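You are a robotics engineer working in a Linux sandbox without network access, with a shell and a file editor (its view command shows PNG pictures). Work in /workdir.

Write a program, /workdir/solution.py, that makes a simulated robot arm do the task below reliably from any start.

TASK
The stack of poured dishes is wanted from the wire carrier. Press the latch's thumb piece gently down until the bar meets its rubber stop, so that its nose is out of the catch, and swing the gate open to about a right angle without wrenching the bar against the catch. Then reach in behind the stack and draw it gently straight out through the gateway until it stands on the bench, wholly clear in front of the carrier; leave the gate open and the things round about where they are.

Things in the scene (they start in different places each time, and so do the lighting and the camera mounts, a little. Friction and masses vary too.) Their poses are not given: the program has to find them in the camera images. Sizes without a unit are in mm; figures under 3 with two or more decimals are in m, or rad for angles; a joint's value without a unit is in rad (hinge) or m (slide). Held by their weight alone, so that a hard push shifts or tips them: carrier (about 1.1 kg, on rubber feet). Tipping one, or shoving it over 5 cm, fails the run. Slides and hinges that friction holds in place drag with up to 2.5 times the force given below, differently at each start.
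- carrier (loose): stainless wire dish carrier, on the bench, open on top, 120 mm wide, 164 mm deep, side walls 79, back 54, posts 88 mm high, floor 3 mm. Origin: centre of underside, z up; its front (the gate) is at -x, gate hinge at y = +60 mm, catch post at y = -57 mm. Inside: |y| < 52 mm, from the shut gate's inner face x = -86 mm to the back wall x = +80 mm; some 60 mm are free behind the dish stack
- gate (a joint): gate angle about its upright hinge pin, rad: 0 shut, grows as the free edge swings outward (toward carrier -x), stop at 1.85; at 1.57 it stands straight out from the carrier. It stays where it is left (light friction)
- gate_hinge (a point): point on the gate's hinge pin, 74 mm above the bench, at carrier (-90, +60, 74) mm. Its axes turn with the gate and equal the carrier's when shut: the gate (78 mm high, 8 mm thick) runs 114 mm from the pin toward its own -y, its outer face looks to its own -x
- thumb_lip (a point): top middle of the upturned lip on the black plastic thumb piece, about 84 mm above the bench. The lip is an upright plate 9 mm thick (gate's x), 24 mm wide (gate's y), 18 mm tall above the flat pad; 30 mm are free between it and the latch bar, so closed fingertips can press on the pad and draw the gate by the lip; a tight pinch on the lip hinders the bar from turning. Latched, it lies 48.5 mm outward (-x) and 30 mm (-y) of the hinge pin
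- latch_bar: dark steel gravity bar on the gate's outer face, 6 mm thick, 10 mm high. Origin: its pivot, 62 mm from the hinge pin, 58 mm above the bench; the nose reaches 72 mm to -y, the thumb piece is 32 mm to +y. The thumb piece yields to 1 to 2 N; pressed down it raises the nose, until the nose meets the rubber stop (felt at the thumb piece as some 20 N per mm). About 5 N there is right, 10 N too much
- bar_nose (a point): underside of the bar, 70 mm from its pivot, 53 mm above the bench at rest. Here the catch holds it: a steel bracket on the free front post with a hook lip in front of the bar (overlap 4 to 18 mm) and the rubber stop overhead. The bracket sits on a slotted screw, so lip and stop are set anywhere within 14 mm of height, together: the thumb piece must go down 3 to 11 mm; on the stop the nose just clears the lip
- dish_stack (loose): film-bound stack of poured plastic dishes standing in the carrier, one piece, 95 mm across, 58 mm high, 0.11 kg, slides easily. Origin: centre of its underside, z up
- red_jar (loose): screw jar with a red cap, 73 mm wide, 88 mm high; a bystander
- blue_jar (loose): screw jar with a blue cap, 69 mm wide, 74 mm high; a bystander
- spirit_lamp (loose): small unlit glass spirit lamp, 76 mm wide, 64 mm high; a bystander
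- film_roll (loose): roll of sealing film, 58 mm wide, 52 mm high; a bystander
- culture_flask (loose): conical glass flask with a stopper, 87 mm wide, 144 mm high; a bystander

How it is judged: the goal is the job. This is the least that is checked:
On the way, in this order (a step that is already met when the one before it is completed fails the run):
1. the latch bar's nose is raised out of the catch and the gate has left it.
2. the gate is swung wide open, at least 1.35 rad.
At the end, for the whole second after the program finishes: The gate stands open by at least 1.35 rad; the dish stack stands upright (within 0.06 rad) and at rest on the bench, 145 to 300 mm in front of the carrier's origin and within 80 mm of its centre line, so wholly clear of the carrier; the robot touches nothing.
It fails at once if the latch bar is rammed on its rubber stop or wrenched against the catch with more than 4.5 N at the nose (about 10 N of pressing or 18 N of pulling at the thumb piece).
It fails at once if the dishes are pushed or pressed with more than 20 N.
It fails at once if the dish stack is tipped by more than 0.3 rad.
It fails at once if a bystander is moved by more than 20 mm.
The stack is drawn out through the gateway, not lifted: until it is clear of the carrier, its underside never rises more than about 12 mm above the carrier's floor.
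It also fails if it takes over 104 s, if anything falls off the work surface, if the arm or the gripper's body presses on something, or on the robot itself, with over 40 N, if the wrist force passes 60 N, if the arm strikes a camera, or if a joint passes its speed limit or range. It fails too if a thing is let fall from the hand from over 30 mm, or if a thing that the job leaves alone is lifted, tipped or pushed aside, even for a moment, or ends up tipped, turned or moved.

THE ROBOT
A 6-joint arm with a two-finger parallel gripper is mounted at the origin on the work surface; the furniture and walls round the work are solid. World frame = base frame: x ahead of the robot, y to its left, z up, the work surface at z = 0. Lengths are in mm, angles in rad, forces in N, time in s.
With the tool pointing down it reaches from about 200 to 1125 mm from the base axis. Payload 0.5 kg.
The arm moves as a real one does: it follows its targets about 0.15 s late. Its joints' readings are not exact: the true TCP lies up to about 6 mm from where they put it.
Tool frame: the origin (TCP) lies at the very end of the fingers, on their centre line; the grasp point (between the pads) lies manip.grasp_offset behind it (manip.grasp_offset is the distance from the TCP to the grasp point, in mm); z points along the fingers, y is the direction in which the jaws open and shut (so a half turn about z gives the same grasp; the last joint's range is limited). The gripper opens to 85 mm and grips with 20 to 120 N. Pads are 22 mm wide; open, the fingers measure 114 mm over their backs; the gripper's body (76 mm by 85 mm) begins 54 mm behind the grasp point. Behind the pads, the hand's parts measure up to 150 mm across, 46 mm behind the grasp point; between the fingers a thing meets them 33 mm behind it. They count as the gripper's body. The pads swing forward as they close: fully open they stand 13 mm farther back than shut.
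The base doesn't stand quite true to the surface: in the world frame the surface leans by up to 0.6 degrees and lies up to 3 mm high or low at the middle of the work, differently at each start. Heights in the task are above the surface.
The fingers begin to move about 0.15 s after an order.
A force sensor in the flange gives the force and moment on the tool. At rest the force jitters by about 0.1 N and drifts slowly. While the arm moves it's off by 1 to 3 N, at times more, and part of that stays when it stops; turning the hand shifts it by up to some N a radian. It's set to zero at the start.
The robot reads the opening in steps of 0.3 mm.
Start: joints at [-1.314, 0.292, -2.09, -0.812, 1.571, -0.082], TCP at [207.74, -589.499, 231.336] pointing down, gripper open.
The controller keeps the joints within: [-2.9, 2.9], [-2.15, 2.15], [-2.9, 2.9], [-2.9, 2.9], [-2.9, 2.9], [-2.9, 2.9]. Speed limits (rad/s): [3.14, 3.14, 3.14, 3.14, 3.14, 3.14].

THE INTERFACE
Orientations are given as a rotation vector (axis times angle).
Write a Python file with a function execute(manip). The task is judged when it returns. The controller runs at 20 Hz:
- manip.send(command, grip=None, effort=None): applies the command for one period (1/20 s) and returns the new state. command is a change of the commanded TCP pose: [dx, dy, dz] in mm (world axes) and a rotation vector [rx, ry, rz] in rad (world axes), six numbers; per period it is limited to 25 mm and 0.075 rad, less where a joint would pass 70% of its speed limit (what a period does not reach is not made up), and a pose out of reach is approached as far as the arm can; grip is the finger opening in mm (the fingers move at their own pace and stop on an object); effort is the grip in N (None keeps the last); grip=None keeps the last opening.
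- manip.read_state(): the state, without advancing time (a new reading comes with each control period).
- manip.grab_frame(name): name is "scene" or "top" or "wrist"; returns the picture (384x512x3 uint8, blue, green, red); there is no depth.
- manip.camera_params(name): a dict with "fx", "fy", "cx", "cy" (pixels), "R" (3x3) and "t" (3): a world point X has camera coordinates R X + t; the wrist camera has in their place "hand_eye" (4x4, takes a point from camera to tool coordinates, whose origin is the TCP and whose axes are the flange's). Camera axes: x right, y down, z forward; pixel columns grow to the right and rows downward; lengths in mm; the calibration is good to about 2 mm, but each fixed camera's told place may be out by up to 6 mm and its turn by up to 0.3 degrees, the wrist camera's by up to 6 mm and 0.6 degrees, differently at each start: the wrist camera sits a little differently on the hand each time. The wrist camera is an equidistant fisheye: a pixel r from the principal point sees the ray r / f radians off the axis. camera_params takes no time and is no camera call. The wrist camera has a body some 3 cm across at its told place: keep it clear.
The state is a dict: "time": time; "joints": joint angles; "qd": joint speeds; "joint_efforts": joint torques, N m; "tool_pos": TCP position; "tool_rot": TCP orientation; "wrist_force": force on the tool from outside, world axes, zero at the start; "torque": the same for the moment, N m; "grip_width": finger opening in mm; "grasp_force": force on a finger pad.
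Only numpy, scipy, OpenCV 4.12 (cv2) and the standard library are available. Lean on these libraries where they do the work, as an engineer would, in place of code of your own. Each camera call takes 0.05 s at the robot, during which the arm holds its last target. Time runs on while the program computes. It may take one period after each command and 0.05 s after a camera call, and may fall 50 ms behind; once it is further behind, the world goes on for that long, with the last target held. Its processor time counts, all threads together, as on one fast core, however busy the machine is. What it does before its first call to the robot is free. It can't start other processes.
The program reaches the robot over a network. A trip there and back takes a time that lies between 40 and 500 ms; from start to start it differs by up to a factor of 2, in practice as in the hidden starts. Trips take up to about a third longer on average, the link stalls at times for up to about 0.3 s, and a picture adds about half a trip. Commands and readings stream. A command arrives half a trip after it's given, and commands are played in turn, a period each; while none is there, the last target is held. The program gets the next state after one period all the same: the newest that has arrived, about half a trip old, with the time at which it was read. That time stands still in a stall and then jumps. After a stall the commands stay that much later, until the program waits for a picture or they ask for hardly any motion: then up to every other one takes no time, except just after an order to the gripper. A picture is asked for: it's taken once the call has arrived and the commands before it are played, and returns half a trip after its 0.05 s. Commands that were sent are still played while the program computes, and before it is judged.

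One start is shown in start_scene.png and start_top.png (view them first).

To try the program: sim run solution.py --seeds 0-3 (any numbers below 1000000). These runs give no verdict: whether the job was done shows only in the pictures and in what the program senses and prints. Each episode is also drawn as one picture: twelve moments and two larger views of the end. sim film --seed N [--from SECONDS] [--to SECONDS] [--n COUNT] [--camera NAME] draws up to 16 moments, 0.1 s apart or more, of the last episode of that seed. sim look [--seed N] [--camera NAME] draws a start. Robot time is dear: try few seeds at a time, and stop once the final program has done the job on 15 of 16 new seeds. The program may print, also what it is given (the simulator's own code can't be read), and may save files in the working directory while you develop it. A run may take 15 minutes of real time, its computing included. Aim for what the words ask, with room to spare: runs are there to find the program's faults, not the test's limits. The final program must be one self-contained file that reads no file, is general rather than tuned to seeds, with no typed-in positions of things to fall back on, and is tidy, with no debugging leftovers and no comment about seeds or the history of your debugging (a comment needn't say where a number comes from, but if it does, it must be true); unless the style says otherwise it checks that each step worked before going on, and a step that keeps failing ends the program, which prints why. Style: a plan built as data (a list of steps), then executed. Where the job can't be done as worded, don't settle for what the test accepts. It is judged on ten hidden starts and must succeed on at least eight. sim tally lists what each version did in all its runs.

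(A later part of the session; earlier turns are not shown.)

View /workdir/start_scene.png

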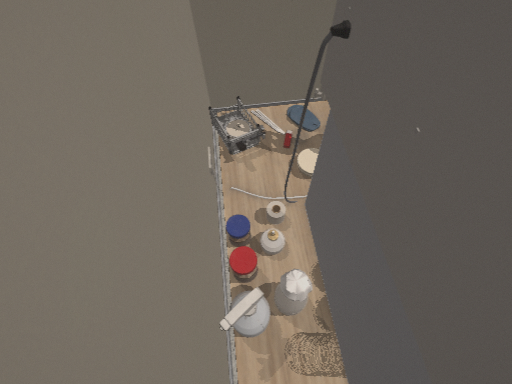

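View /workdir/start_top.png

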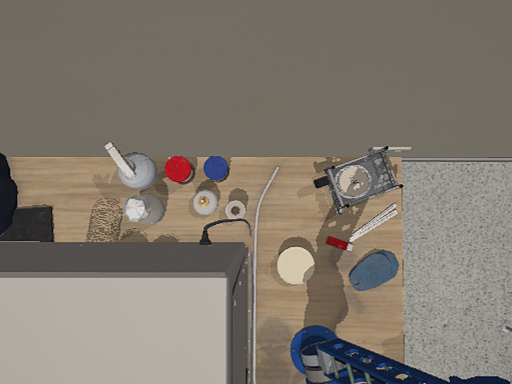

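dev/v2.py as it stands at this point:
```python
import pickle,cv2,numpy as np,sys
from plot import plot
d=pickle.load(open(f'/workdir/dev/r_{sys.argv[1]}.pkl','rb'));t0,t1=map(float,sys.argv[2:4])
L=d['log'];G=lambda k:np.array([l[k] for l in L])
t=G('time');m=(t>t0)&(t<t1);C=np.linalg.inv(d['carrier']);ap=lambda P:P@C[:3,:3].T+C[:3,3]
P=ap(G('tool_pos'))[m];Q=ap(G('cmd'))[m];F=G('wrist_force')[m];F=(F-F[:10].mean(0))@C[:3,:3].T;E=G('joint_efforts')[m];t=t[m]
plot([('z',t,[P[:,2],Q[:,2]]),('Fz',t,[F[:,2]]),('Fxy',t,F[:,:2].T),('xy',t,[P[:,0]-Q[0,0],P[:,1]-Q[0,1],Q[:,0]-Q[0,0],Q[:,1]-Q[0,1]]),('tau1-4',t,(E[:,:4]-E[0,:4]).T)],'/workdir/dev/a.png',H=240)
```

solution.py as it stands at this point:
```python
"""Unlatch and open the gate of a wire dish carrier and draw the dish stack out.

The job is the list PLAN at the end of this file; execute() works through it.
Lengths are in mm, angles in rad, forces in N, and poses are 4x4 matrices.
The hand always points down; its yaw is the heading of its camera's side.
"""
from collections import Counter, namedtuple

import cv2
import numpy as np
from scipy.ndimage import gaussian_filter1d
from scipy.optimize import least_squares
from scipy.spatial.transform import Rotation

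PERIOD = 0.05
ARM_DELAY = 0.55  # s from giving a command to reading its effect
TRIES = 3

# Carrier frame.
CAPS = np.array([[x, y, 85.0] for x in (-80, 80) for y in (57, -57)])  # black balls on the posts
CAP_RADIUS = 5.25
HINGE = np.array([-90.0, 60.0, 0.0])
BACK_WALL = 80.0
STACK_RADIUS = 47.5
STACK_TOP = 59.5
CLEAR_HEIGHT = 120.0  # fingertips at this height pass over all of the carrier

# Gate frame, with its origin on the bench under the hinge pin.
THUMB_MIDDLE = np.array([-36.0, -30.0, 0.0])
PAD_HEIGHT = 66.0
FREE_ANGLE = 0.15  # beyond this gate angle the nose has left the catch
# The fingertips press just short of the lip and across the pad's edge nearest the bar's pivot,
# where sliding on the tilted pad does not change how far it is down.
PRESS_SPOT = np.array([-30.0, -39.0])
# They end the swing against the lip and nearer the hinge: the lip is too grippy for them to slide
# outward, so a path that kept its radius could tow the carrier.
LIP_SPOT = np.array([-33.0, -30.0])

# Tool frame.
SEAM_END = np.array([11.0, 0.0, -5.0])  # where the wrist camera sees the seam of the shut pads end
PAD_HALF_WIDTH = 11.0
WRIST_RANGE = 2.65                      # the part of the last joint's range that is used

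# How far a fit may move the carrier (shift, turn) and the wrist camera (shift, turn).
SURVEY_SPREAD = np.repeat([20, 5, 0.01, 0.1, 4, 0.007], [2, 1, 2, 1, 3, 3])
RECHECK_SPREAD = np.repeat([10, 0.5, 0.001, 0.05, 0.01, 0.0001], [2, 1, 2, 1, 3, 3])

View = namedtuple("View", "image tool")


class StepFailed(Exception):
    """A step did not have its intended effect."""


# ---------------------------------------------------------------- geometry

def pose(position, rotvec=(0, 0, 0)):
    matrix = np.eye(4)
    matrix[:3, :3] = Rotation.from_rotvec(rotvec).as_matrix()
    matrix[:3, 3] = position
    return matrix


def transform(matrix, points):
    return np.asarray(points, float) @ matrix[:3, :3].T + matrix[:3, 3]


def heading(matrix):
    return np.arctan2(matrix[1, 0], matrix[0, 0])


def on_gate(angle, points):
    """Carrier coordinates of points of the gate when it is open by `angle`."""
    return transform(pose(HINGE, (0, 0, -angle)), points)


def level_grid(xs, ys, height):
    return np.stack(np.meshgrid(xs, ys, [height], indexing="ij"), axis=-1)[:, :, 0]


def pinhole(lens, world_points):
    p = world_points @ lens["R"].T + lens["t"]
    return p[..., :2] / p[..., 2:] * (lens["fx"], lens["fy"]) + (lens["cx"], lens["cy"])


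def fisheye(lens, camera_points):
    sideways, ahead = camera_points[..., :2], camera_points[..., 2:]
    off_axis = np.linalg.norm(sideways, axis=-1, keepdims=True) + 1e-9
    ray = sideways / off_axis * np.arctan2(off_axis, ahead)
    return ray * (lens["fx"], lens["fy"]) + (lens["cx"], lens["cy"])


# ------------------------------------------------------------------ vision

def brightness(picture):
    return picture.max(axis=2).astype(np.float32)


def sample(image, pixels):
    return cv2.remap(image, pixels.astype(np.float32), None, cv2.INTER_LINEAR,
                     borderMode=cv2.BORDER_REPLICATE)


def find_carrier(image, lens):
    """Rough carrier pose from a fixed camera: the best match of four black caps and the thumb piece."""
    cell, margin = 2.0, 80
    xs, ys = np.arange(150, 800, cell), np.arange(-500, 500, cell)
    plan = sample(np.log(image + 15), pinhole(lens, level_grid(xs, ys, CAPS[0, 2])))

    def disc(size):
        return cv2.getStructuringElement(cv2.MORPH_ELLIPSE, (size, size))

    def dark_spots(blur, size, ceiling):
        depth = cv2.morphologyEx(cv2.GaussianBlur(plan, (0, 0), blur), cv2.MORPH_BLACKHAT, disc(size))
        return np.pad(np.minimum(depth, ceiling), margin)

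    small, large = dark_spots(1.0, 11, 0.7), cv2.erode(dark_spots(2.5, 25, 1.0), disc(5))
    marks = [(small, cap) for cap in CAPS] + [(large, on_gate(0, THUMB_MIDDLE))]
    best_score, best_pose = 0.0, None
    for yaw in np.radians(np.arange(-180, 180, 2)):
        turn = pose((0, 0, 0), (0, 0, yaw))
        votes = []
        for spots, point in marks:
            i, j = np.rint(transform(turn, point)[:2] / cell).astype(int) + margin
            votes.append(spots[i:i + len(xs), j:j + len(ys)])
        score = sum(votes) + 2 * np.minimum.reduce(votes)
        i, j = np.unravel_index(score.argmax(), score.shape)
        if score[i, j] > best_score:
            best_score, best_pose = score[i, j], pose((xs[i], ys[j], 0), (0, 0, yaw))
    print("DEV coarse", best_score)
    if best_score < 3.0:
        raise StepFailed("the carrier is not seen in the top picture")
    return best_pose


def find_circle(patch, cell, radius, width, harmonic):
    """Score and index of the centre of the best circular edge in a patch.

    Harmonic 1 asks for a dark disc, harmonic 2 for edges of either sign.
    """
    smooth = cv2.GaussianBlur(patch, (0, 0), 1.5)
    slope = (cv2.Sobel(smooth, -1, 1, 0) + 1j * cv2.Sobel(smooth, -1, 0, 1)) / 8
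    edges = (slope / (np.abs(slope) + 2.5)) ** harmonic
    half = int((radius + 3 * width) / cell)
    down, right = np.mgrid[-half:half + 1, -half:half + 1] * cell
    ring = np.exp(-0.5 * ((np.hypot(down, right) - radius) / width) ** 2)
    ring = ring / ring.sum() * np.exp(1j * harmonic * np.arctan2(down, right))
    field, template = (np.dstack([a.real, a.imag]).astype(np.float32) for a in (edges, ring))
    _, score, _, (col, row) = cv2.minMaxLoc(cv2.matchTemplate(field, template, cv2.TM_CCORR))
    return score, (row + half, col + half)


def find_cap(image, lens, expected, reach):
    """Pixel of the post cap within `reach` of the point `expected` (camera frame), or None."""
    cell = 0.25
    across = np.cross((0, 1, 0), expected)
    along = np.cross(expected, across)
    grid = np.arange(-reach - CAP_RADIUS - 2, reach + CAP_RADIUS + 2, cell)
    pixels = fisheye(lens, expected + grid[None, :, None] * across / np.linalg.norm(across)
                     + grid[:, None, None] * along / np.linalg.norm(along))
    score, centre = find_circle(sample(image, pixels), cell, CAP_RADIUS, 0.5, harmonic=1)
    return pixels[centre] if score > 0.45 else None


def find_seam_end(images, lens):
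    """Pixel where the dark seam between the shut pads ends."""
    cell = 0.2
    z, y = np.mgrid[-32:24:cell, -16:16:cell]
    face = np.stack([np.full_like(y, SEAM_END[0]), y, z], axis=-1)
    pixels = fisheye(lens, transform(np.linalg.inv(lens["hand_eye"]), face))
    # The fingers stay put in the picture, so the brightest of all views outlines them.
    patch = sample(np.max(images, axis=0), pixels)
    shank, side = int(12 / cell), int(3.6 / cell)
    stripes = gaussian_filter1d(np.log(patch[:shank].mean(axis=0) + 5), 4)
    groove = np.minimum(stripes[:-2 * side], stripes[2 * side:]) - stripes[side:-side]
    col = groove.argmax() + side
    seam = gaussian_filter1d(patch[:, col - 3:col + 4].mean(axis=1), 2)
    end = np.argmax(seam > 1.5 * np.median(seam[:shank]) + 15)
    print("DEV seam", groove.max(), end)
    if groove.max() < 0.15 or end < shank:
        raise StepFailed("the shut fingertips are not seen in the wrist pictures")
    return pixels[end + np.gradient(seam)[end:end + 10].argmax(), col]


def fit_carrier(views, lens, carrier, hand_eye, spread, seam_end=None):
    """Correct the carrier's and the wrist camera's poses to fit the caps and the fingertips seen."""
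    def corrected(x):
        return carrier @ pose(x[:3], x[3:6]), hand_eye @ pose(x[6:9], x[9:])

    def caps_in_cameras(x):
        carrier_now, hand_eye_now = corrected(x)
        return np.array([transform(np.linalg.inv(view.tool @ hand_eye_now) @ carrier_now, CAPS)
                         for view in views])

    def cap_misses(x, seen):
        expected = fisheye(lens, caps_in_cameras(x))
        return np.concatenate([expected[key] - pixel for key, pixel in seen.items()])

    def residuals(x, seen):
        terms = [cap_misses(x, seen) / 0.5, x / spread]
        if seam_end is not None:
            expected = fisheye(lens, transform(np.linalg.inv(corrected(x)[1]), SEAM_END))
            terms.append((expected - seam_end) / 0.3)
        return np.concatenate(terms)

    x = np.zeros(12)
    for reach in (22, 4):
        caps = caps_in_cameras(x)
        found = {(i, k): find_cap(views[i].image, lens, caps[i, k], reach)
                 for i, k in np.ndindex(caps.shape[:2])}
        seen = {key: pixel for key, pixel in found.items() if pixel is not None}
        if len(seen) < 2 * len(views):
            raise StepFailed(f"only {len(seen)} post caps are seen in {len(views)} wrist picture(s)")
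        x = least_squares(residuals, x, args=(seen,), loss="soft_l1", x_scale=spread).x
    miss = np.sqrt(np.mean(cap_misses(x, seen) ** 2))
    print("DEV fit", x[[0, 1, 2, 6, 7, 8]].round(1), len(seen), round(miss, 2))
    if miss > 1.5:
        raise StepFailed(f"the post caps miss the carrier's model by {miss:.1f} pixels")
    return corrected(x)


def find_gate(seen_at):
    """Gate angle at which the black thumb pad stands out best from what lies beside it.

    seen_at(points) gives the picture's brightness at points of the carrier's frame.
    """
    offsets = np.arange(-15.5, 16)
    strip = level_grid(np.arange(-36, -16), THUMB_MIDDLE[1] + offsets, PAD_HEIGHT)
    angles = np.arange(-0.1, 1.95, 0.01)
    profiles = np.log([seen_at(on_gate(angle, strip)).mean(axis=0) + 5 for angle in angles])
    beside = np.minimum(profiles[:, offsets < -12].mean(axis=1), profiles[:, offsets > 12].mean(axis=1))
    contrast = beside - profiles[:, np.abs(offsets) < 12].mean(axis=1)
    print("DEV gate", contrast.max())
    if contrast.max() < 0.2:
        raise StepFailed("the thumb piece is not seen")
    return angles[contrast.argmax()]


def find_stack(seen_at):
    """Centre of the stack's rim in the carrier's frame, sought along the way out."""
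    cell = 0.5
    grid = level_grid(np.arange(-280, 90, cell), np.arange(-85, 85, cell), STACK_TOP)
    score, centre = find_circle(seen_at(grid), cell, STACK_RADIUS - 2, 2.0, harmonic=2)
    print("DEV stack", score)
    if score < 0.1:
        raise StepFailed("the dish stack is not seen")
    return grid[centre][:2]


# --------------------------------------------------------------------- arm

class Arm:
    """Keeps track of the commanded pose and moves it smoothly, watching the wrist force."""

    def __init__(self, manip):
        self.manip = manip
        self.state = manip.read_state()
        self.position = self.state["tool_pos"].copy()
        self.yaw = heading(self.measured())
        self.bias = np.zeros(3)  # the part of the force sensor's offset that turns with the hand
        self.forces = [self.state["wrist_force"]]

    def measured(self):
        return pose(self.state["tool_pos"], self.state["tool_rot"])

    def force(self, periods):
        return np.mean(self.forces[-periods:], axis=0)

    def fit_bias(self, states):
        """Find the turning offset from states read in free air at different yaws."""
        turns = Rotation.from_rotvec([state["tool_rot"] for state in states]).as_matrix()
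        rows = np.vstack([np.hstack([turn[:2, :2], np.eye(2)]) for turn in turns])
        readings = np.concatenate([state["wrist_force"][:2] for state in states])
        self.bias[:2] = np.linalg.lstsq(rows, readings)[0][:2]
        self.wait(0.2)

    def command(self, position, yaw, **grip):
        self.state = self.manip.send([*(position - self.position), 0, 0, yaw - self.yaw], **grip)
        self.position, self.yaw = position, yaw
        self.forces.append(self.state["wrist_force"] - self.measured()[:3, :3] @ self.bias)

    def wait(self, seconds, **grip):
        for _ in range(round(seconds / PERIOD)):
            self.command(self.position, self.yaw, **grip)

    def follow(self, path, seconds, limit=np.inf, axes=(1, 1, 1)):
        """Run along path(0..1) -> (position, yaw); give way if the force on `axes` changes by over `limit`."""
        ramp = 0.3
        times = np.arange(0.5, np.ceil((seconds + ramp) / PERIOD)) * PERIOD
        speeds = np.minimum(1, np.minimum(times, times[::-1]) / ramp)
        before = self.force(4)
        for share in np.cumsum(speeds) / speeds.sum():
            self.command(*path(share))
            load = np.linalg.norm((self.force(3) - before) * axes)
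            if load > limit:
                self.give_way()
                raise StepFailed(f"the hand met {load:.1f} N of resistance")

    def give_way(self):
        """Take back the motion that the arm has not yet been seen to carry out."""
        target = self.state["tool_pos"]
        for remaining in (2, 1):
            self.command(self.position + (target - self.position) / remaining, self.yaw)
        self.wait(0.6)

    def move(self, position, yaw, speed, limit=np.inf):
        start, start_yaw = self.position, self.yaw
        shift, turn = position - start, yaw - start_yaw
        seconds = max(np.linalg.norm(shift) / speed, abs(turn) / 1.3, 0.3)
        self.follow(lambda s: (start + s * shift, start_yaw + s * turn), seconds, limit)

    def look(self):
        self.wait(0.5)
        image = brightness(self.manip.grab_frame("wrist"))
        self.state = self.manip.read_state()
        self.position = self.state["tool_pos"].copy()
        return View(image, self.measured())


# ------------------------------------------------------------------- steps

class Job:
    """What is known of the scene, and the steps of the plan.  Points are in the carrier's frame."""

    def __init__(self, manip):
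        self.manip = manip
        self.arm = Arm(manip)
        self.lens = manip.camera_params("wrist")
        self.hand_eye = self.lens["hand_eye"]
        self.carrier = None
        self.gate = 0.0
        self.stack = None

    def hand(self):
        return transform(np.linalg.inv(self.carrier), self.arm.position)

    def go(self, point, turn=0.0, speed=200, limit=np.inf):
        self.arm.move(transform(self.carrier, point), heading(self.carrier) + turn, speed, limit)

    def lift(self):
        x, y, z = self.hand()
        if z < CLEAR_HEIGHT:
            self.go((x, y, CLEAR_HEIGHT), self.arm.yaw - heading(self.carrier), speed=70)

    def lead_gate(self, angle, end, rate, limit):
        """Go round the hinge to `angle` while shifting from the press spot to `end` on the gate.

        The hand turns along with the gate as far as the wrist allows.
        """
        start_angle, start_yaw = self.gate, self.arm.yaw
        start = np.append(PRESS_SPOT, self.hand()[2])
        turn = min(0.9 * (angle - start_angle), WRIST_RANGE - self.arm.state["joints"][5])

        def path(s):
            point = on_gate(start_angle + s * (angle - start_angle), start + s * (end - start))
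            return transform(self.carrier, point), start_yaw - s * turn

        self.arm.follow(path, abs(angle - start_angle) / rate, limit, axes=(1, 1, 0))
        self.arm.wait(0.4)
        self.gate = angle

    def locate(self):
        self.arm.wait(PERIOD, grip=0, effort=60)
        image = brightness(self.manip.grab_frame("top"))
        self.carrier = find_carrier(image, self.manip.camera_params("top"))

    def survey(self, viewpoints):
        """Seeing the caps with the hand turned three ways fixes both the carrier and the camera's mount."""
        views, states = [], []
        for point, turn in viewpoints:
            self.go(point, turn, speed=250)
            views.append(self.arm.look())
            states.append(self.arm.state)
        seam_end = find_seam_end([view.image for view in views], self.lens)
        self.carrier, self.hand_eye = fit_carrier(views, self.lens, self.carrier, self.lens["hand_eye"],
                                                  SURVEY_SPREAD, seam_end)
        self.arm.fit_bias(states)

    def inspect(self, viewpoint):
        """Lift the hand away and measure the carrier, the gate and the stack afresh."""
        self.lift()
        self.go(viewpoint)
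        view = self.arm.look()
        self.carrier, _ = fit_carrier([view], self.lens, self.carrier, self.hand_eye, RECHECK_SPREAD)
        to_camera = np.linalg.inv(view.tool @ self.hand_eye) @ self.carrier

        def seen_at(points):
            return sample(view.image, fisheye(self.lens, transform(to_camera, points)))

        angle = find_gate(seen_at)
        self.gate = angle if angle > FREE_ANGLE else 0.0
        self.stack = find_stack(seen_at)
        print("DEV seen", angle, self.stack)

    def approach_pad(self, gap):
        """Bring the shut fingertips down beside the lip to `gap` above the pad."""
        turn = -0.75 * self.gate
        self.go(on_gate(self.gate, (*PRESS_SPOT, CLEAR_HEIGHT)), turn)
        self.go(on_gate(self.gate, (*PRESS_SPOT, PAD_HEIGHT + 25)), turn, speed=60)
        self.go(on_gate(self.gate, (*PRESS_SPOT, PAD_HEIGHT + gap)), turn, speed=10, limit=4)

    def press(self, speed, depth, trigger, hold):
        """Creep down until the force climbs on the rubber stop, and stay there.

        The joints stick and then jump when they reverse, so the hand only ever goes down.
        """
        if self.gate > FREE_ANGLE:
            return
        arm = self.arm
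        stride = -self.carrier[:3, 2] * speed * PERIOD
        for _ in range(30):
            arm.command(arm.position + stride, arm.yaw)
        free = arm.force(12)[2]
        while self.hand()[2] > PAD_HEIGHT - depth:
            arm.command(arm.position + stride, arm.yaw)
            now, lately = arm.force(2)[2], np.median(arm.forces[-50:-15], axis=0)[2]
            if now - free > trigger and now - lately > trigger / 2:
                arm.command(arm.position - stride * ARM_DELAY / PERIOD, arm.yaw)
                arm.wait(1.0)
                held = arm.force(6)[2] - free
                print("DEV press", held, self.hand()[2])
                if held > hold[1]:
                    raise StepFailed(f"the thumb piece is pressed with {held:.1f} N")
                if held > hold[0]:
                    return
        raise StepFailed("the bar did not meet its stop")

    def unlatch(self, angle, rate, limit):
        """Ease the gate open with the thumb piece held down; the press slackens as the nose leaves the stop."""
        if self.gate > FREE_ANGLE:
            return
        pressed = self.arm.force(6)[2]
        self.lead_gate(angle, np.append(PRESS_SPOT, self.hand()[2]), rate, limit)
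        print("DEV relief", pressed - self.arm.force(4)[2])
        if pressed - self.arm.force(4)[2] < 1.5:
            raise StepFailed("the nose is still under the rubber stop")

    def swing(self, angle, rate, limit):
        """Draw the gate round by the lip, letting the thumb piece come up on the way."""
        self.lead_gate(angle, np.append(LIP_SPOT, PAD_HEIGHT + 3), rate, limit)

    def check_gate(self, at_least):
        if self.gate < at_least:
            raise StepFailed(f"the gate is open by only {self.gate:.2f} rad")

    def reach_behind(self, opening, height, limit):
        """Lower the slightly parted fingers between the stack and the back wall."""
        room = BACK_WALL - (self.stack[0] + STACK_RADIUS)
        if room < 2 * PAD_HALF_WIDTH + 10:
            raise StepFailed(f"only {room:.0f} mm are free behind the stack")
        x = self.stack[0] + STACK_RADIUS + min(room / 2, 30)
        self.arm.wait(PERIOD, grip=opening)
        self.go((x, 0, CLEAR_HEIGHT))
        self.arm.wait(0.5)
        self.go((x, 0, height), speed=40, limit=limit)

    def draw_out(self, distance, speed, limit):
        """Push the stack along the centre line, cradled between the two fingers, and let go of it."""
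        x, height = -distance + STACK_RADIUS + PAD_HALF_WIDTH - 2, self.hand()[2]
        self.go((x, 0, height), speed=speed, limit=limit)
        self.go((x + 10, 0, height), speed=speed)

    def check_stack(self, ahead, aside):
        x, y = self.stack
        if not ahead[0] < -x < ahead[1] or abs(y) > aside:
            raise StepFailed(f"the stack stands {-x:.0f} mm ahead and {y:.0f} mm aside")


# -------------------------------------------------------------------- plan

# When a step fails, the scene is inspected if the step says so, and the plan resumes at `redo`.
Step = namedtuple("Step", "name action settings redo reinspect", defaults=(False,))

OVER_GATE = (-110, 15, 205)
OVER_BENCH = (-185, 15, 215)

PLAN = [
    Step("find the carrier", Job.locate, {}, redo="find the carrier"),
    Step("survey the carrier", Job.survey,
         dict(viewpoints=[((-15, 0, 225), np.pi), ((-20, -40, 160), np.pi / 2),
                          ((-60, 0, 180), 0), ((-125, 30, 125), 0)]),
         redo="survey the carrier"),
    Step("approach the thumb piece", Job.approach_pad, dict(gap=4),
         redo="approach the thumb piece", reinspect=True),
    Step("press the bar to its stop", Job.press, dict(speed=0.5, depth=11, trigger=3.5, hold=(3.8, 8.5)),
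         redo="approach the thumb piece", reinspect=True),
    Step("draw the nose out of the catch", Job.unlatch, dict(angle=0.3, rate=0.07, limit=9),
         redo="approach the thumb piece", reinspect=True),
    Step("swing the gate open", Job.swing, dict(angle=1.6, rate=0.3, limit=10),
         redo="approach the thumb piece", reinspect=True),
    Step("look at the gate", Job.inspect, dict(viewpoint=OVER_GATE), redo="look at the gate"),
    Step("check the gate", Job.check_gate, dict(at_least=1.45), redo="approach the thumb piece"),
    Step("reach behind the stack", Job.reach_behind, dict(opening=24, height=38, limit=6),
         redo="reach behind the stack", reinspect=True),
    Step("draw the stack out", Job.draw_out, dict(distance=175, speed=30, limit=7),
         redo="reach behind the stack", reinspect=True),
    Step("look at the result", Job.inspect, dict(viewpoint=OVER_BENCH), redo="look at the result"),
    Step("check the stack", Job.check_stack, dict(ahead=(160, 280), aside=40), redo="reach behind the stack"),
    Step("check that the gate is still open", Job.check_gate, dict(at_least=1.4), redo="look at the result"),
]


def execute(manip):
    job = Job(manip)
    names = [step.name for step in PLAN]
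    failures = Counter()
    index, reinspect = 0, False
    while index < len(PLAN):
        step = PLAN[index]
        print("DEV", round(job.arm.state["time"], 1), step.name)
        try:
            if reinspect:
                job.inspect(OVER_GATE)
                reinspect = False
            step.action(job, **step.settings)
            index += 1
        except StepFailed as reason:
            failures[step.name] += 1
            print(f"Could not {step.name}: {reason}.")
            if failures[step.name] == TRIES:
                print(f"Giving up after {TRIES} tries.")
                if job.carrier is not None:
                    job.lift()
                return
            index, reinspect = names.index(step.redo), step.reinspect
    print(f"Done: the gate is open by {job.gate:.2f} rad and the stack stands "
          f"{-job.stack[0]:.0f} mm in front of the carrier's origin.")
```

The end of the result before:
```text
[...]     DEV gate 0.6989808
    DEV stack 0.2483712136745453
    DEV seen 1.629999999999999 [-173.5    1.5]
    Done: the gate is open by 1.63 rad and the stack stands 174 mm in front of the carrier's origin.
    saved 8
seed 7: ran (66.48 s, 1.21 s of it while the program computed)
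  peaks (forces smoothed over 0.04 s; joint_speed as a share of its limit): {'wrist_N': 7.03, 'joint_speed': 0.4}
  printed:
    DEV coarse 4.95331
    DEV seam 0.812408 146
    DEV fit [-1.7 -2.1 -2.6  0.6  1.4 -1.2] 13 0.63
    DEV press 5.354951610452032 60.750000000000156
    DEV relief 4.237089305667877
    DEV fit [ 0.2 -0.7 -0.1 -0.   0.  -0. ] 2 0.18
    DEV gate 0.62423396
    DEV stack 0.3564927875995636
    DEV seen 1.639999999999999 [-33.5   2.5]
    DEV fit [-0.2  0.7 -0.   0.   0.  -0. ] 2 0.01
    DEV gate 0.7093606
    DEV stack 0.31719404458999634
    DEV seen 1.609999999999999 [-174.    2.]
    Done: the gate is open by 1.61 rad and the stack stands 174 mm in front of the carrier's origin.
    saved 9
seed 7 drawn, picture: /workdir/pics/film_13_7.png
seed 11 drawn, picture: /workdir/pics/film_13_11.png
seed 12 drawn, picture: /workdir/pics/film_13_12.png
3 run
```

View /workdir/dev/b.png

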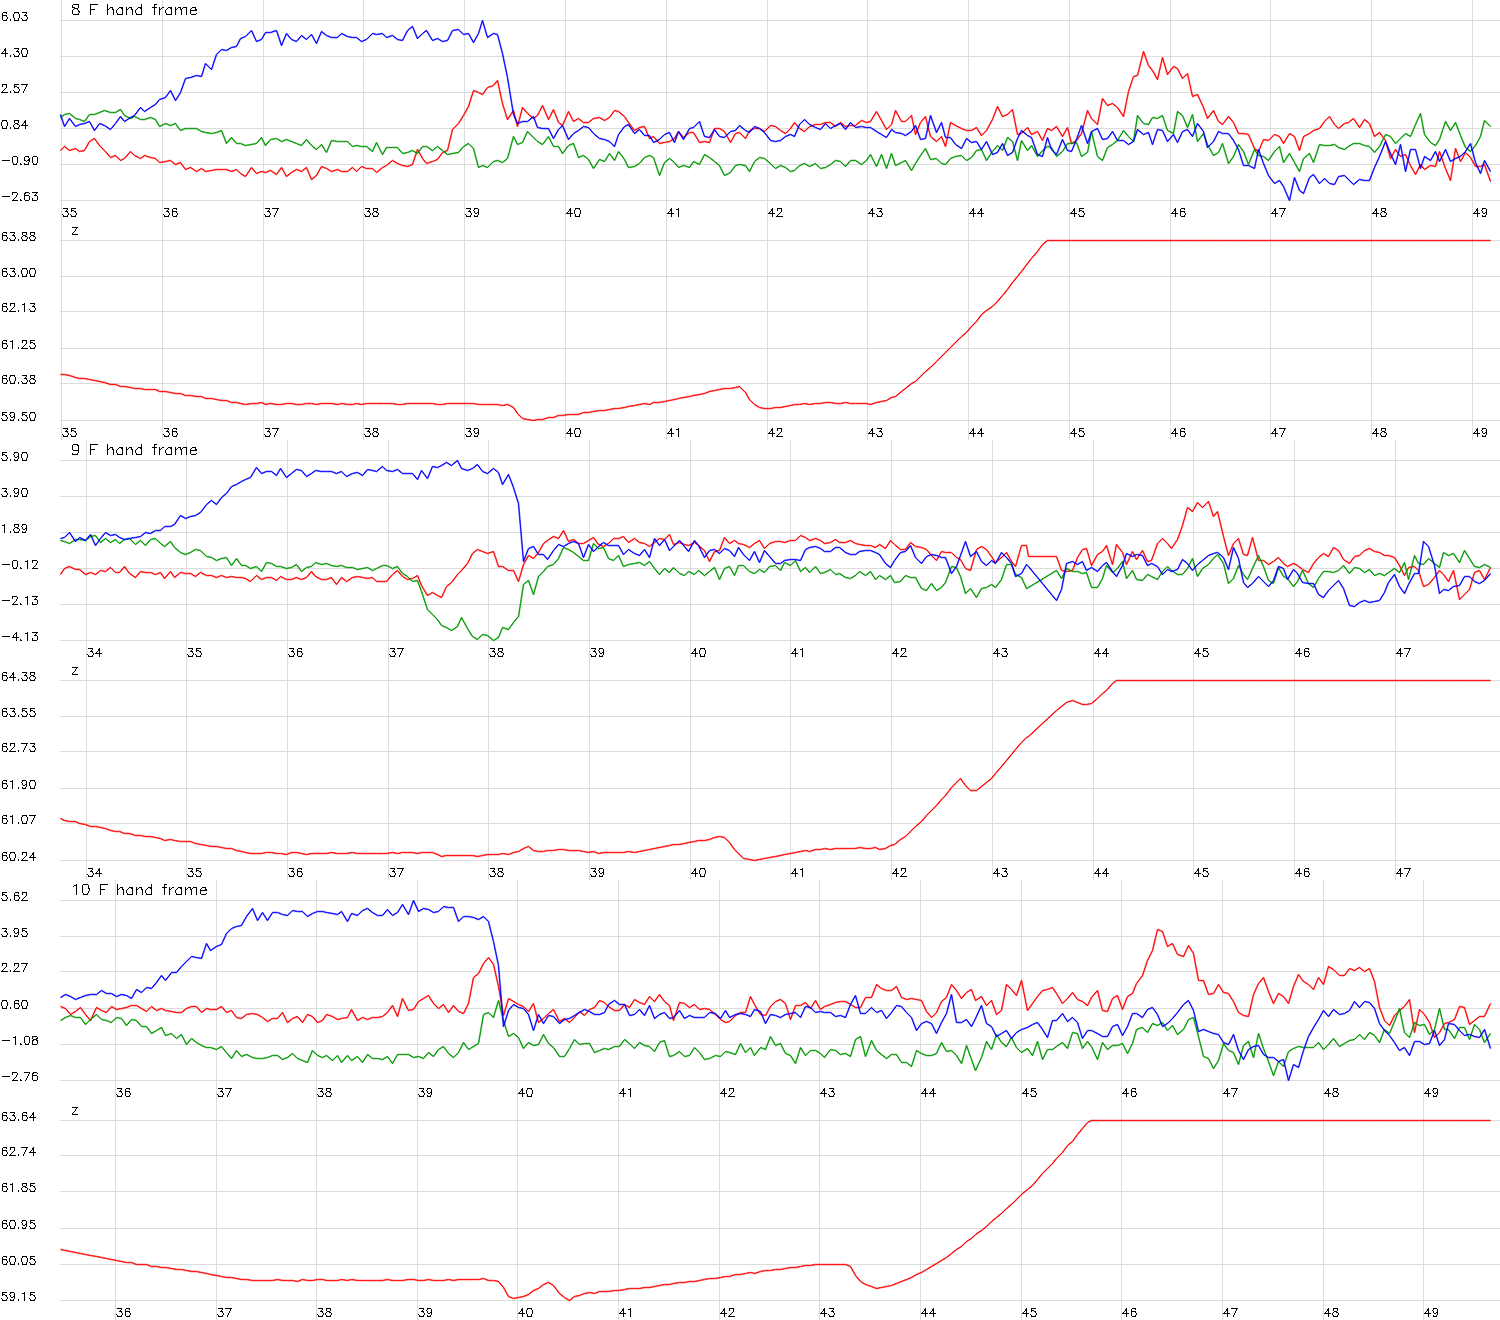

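```bash
cd /workdir; cat > dev/fault.py <<'E'

_press=Job.press;_n=[]
def bad(self,**k):
    if _n:return _press(self,**k)
    _n.append(1);self.go(on_gate(0,(*PRESS_SPOT,PAD_HEIGHT-1.5)),speed=0.6);self.arm.wait(1)
PLAN[3]=PLAN[3]._replace(action=bad)
E
cat solution.py dev/fault.py dev/wrap.py > dev/faulty.py; sim run dev/faulty.py --seeds 12-12; cd dev; python3 v2.py 8 52 66; cp a.png c.png; python3 v2.py 11 22 36; python3 -c "
import cv2,pickle,numpy as np
d=pickle.load(open('r_8.pkl','rb'));im=[v['img'] for v in d['views'] if v['name']=='wrist'][-1]
a=cv2.imread('c.png')[:720];b=cv2.imread('a.png')[240:960]
cv2.imwrite('a.png',np.vstack([a,b]));cv2.imwrite('b.png',cv2.resize(im[40:260,140:400],None,fx=4,fy=4,interpolation=cv2.INTER_CUBIC))"
```

View /workdir/dev/a.png

View /workdir/dev/b.png

```text
seed 12: ran (44.3 s, 0.49 s of it while the program computed)
  peaks (forces smoothed over 0.04 s; joint_speed as a share of its limit): {'wrist_N': 5.73, 'joint_speed': 0.4}
  printed:
    DEV 0.0 find the carrier
    DEV coarse 5.0671663
    DEV 0.0 survey the carrier
    DEV seam 0.85571957 155
    DEV fit [ 5.6 -3.  -0.  -1.7  2.3  2.2] 13 0.54
    DEV 11.6 approach the thumb piece
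    DEV 15.4 press the bar to its stop
    DEV 25.9 draw the nose out of the catch
    DEV relief 1.5237847734575705
    DEV 30.9 swing the gate open
    DEV 35.9 look at the gate
    Could not look at the gate: only 0 post caps are seen in 1 wrist picture(s).
    DEV 39.3 look at the gate
    Could not look at the gate: only 0 post caps are seen in 1 wrist picture(s).
    DEV 40.8 look at the gate
    Could not look at the gate: only 0 post caps are seen in 1 wrist picture(s).
    Giving up after 3 tries.
    saved 11
seed 12 drawn, picture: /workdir/pics/film_14_12.png
1 run
```

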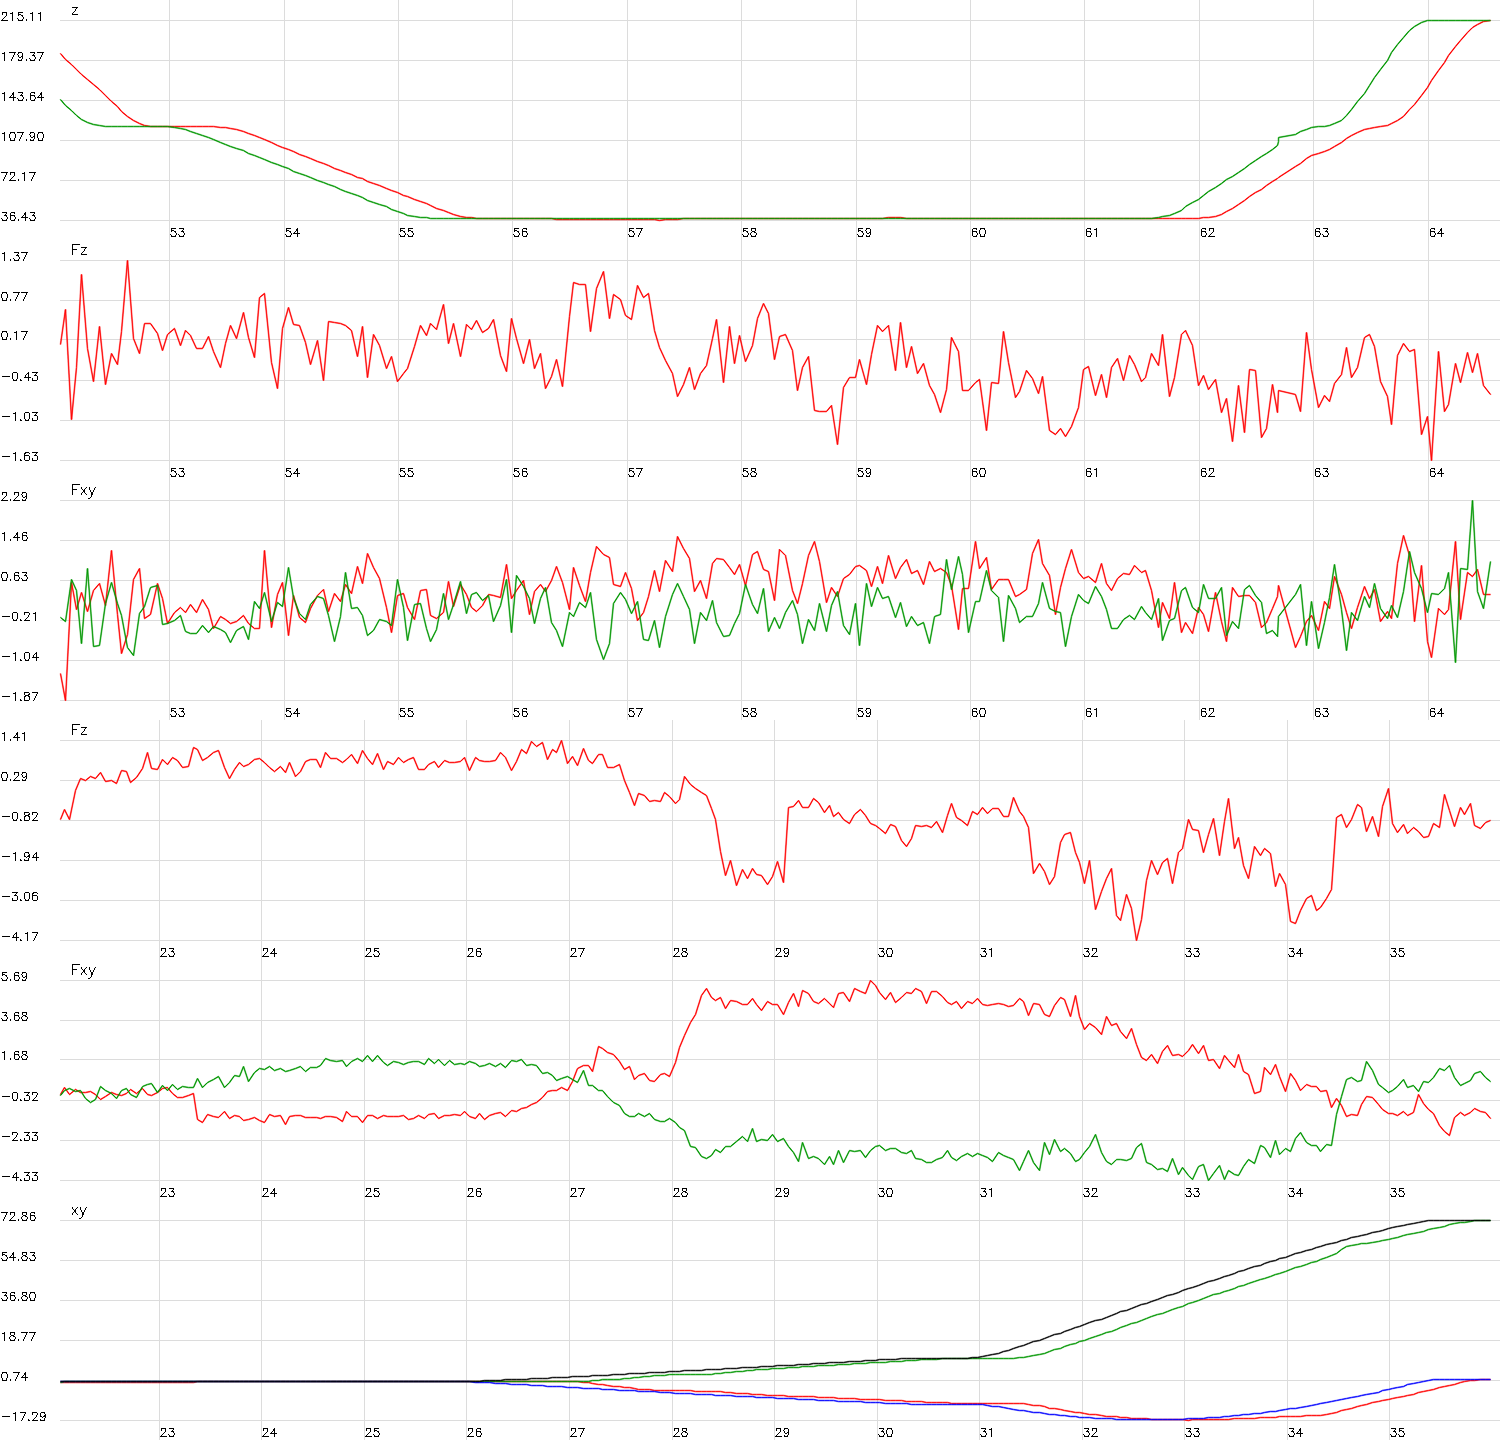

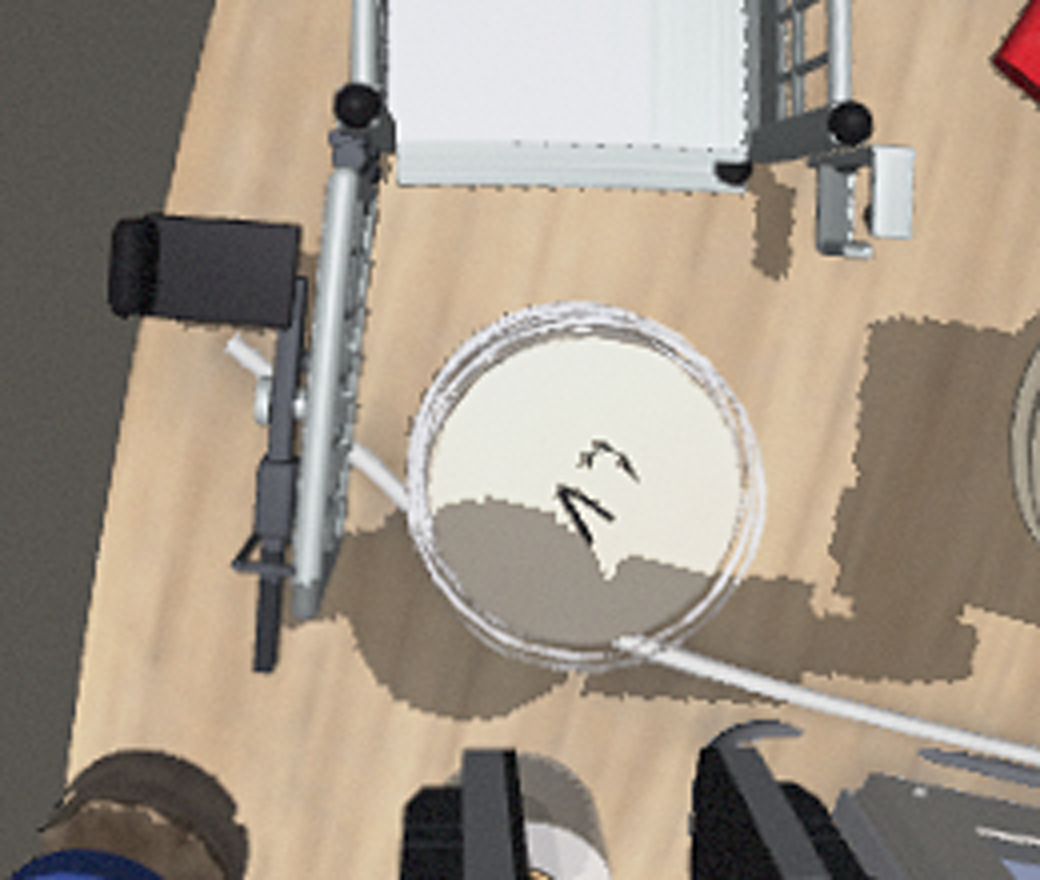

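```bash
cd /workdir; python3 - <<'E'
s=open('solution.py').read()
def rep(a,b):
    global s
    assert s.count(a)==1,a
    s=s.replace(a,b)
def between(a,b,new):
    global s
    i=s.index(a);j=s.index(b,i);s=s[:i]+new+s[j:]
between("    def unlatch(","    def swing",'''    def unlatch(self, angle, rate, limit, relief, towed):
        """Ease the gate open with the thumb piece held down, and make sure that the nose came out.

        A nose that is still hooked tows the carrier with little force, so this is checked by eye too.
        """
        if self.gate > FREE_ANGLE:
            return
        pressed = self.arm.force(6)[2]
        self.lead_gate(angle, np.append(PRESS_SPOT, self.hand()[2]), rate, limit)
        carrier = self.carrier_in(self.arm.look())
        shift = np.linalg.norm(transform(carrier, HINGE) - transform(self.carrier, HINGE))
        print("DEV relief", pressed - self.arm.force(4)[2], shift)
        if shift > towed:
            raise StepFailed(f"the carrier came along by {shift:.0f} mm")
        if pressed - self.arm.force(4)[2] < relief:
            raise StepFailed("the press did not slacken as it does when the nose leaves the stop")

''')
rep('''        self.carrier, _ = fit_carrier([view], self.lens, self.carrier, self.hand_eye, RECHECK_SPREAD)
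''','''        self.carrier = self.carrier_in(view)
''')
rep('''    def lead_gate(''','''    def carrier_in(self, view):
        return fit_carrier([view], self.lens, self.carrier, self.hand_eye, RECHECK_SPREAD)[0]

    def lead_gate(''')
rep('''limit, axes=(1, 1, 0))
        self.arm.wait(0.4)
''','''limit, axes=(1, 1, 0))
''')
rep('''PAD_HEIGHT + 3), rate, limit)
''','''PAD_HEIGHT + 3), rate, limit)
        self.arm.wait(0.4)
''')
rep('''Job.unlatch, dict(angle=0.3, rate=0.07, limit=9),''','''Job.unlatch,
         dict(angle=0.3, rate=0.07, limit=9, relief=2.0, towed=4),''')
rep("angle=1.6, rate=0.3, limit=10","angle=1.58, rate=0.3, limit=9")
open('solution.py','w').write(s)
E
cat solution.py dev/fault.py dev/wrap.py > dev/faulty.py; sim run dev/faulty.py --seeds 12-12
```

```text
seed 12: ran (90.95 s, 1.38 s of it while the program computed)
  peaks (forces smoothed over 0.04 s; joint_speed as a share of its limit): {'wrist_N': 6.25, 'joint_speed': 0.4}
  printed:
    DEV 0.0 find the carrier
    DEV coarse 5.0671663
    DEV 0.0 survey the carrier
    DEV seam 0.85571957 155
    DEV fit [ 5.6 -3.  -0.  -1.7  2.3  2.2] 13 0.54
    DEV 11.6 approach the thumb piece
    DEV 15.4 press the bar to its stop
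    DEV 25.9 draw the nose out of the catch
    DEV fit [-6.4  2.3 -0.6  0.   0.  -0. ] 2 0.17
    DEV relief 1.5619148142728445 7.200254115615909
    Could not draw the nose out of the catch: the carrier came along by 7 mm.
    DEV 31.4 approach the thumb piece
    DEV fit [-7.   3.5 -0.1  0.   0.  -0. ] 2 0.1
    DEV gate 1.0330677
    DEV stack 0.27168500423431396
    DEV seen 0.00999999999999994 [-36.5  -2. ]
    DEV 38.6 press the bar to its stop
    DEV press 4.75695241571572 59.700000000000465
    DEV 60.8 draw the nose out of the catch
    DEV fit [ 0.2 -1.2 -0.5 -0.   0.  -0. ] 2 0.14
    DEV relief 4.753439239047967 1.1414756364490564
    DEV 66.4 swing the gate open
    DEV 71.5 look at the gate
    DEV fit [-0.4 -0.9 -0.1 -0.   0.  -0. ] 2 0.2
    DEV gate 0.85784173
    DEV stack 0.27039819955825806
    DEV seen 1.639999999999999 [-34.5  -3.5]
    DEV 74.8 check the gate
    DEV 74.8 reach behind the stack
    DEV 79.1 draw the stack out
    DEV 85.4 look at the result
    DEV fit [ 0.1 -0.1 -0.1  0.   0.  -0. ] 2 0.09
    DEV gate 0.7250743
    DEV stack 0.23861606419086456
    DEV seen 1.609999999999999 [-174.     1.5]
    DEV 88.9 check the stack
    DEV 88.9 check that the gate is still open
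    Done: the gate is open by 1.61 rad and the stack stands 174 mm in front of the carrier's origin.
    saved 12
seed 12 drawn, picture: /workdir/pics/film_15_12.png
1 run
```

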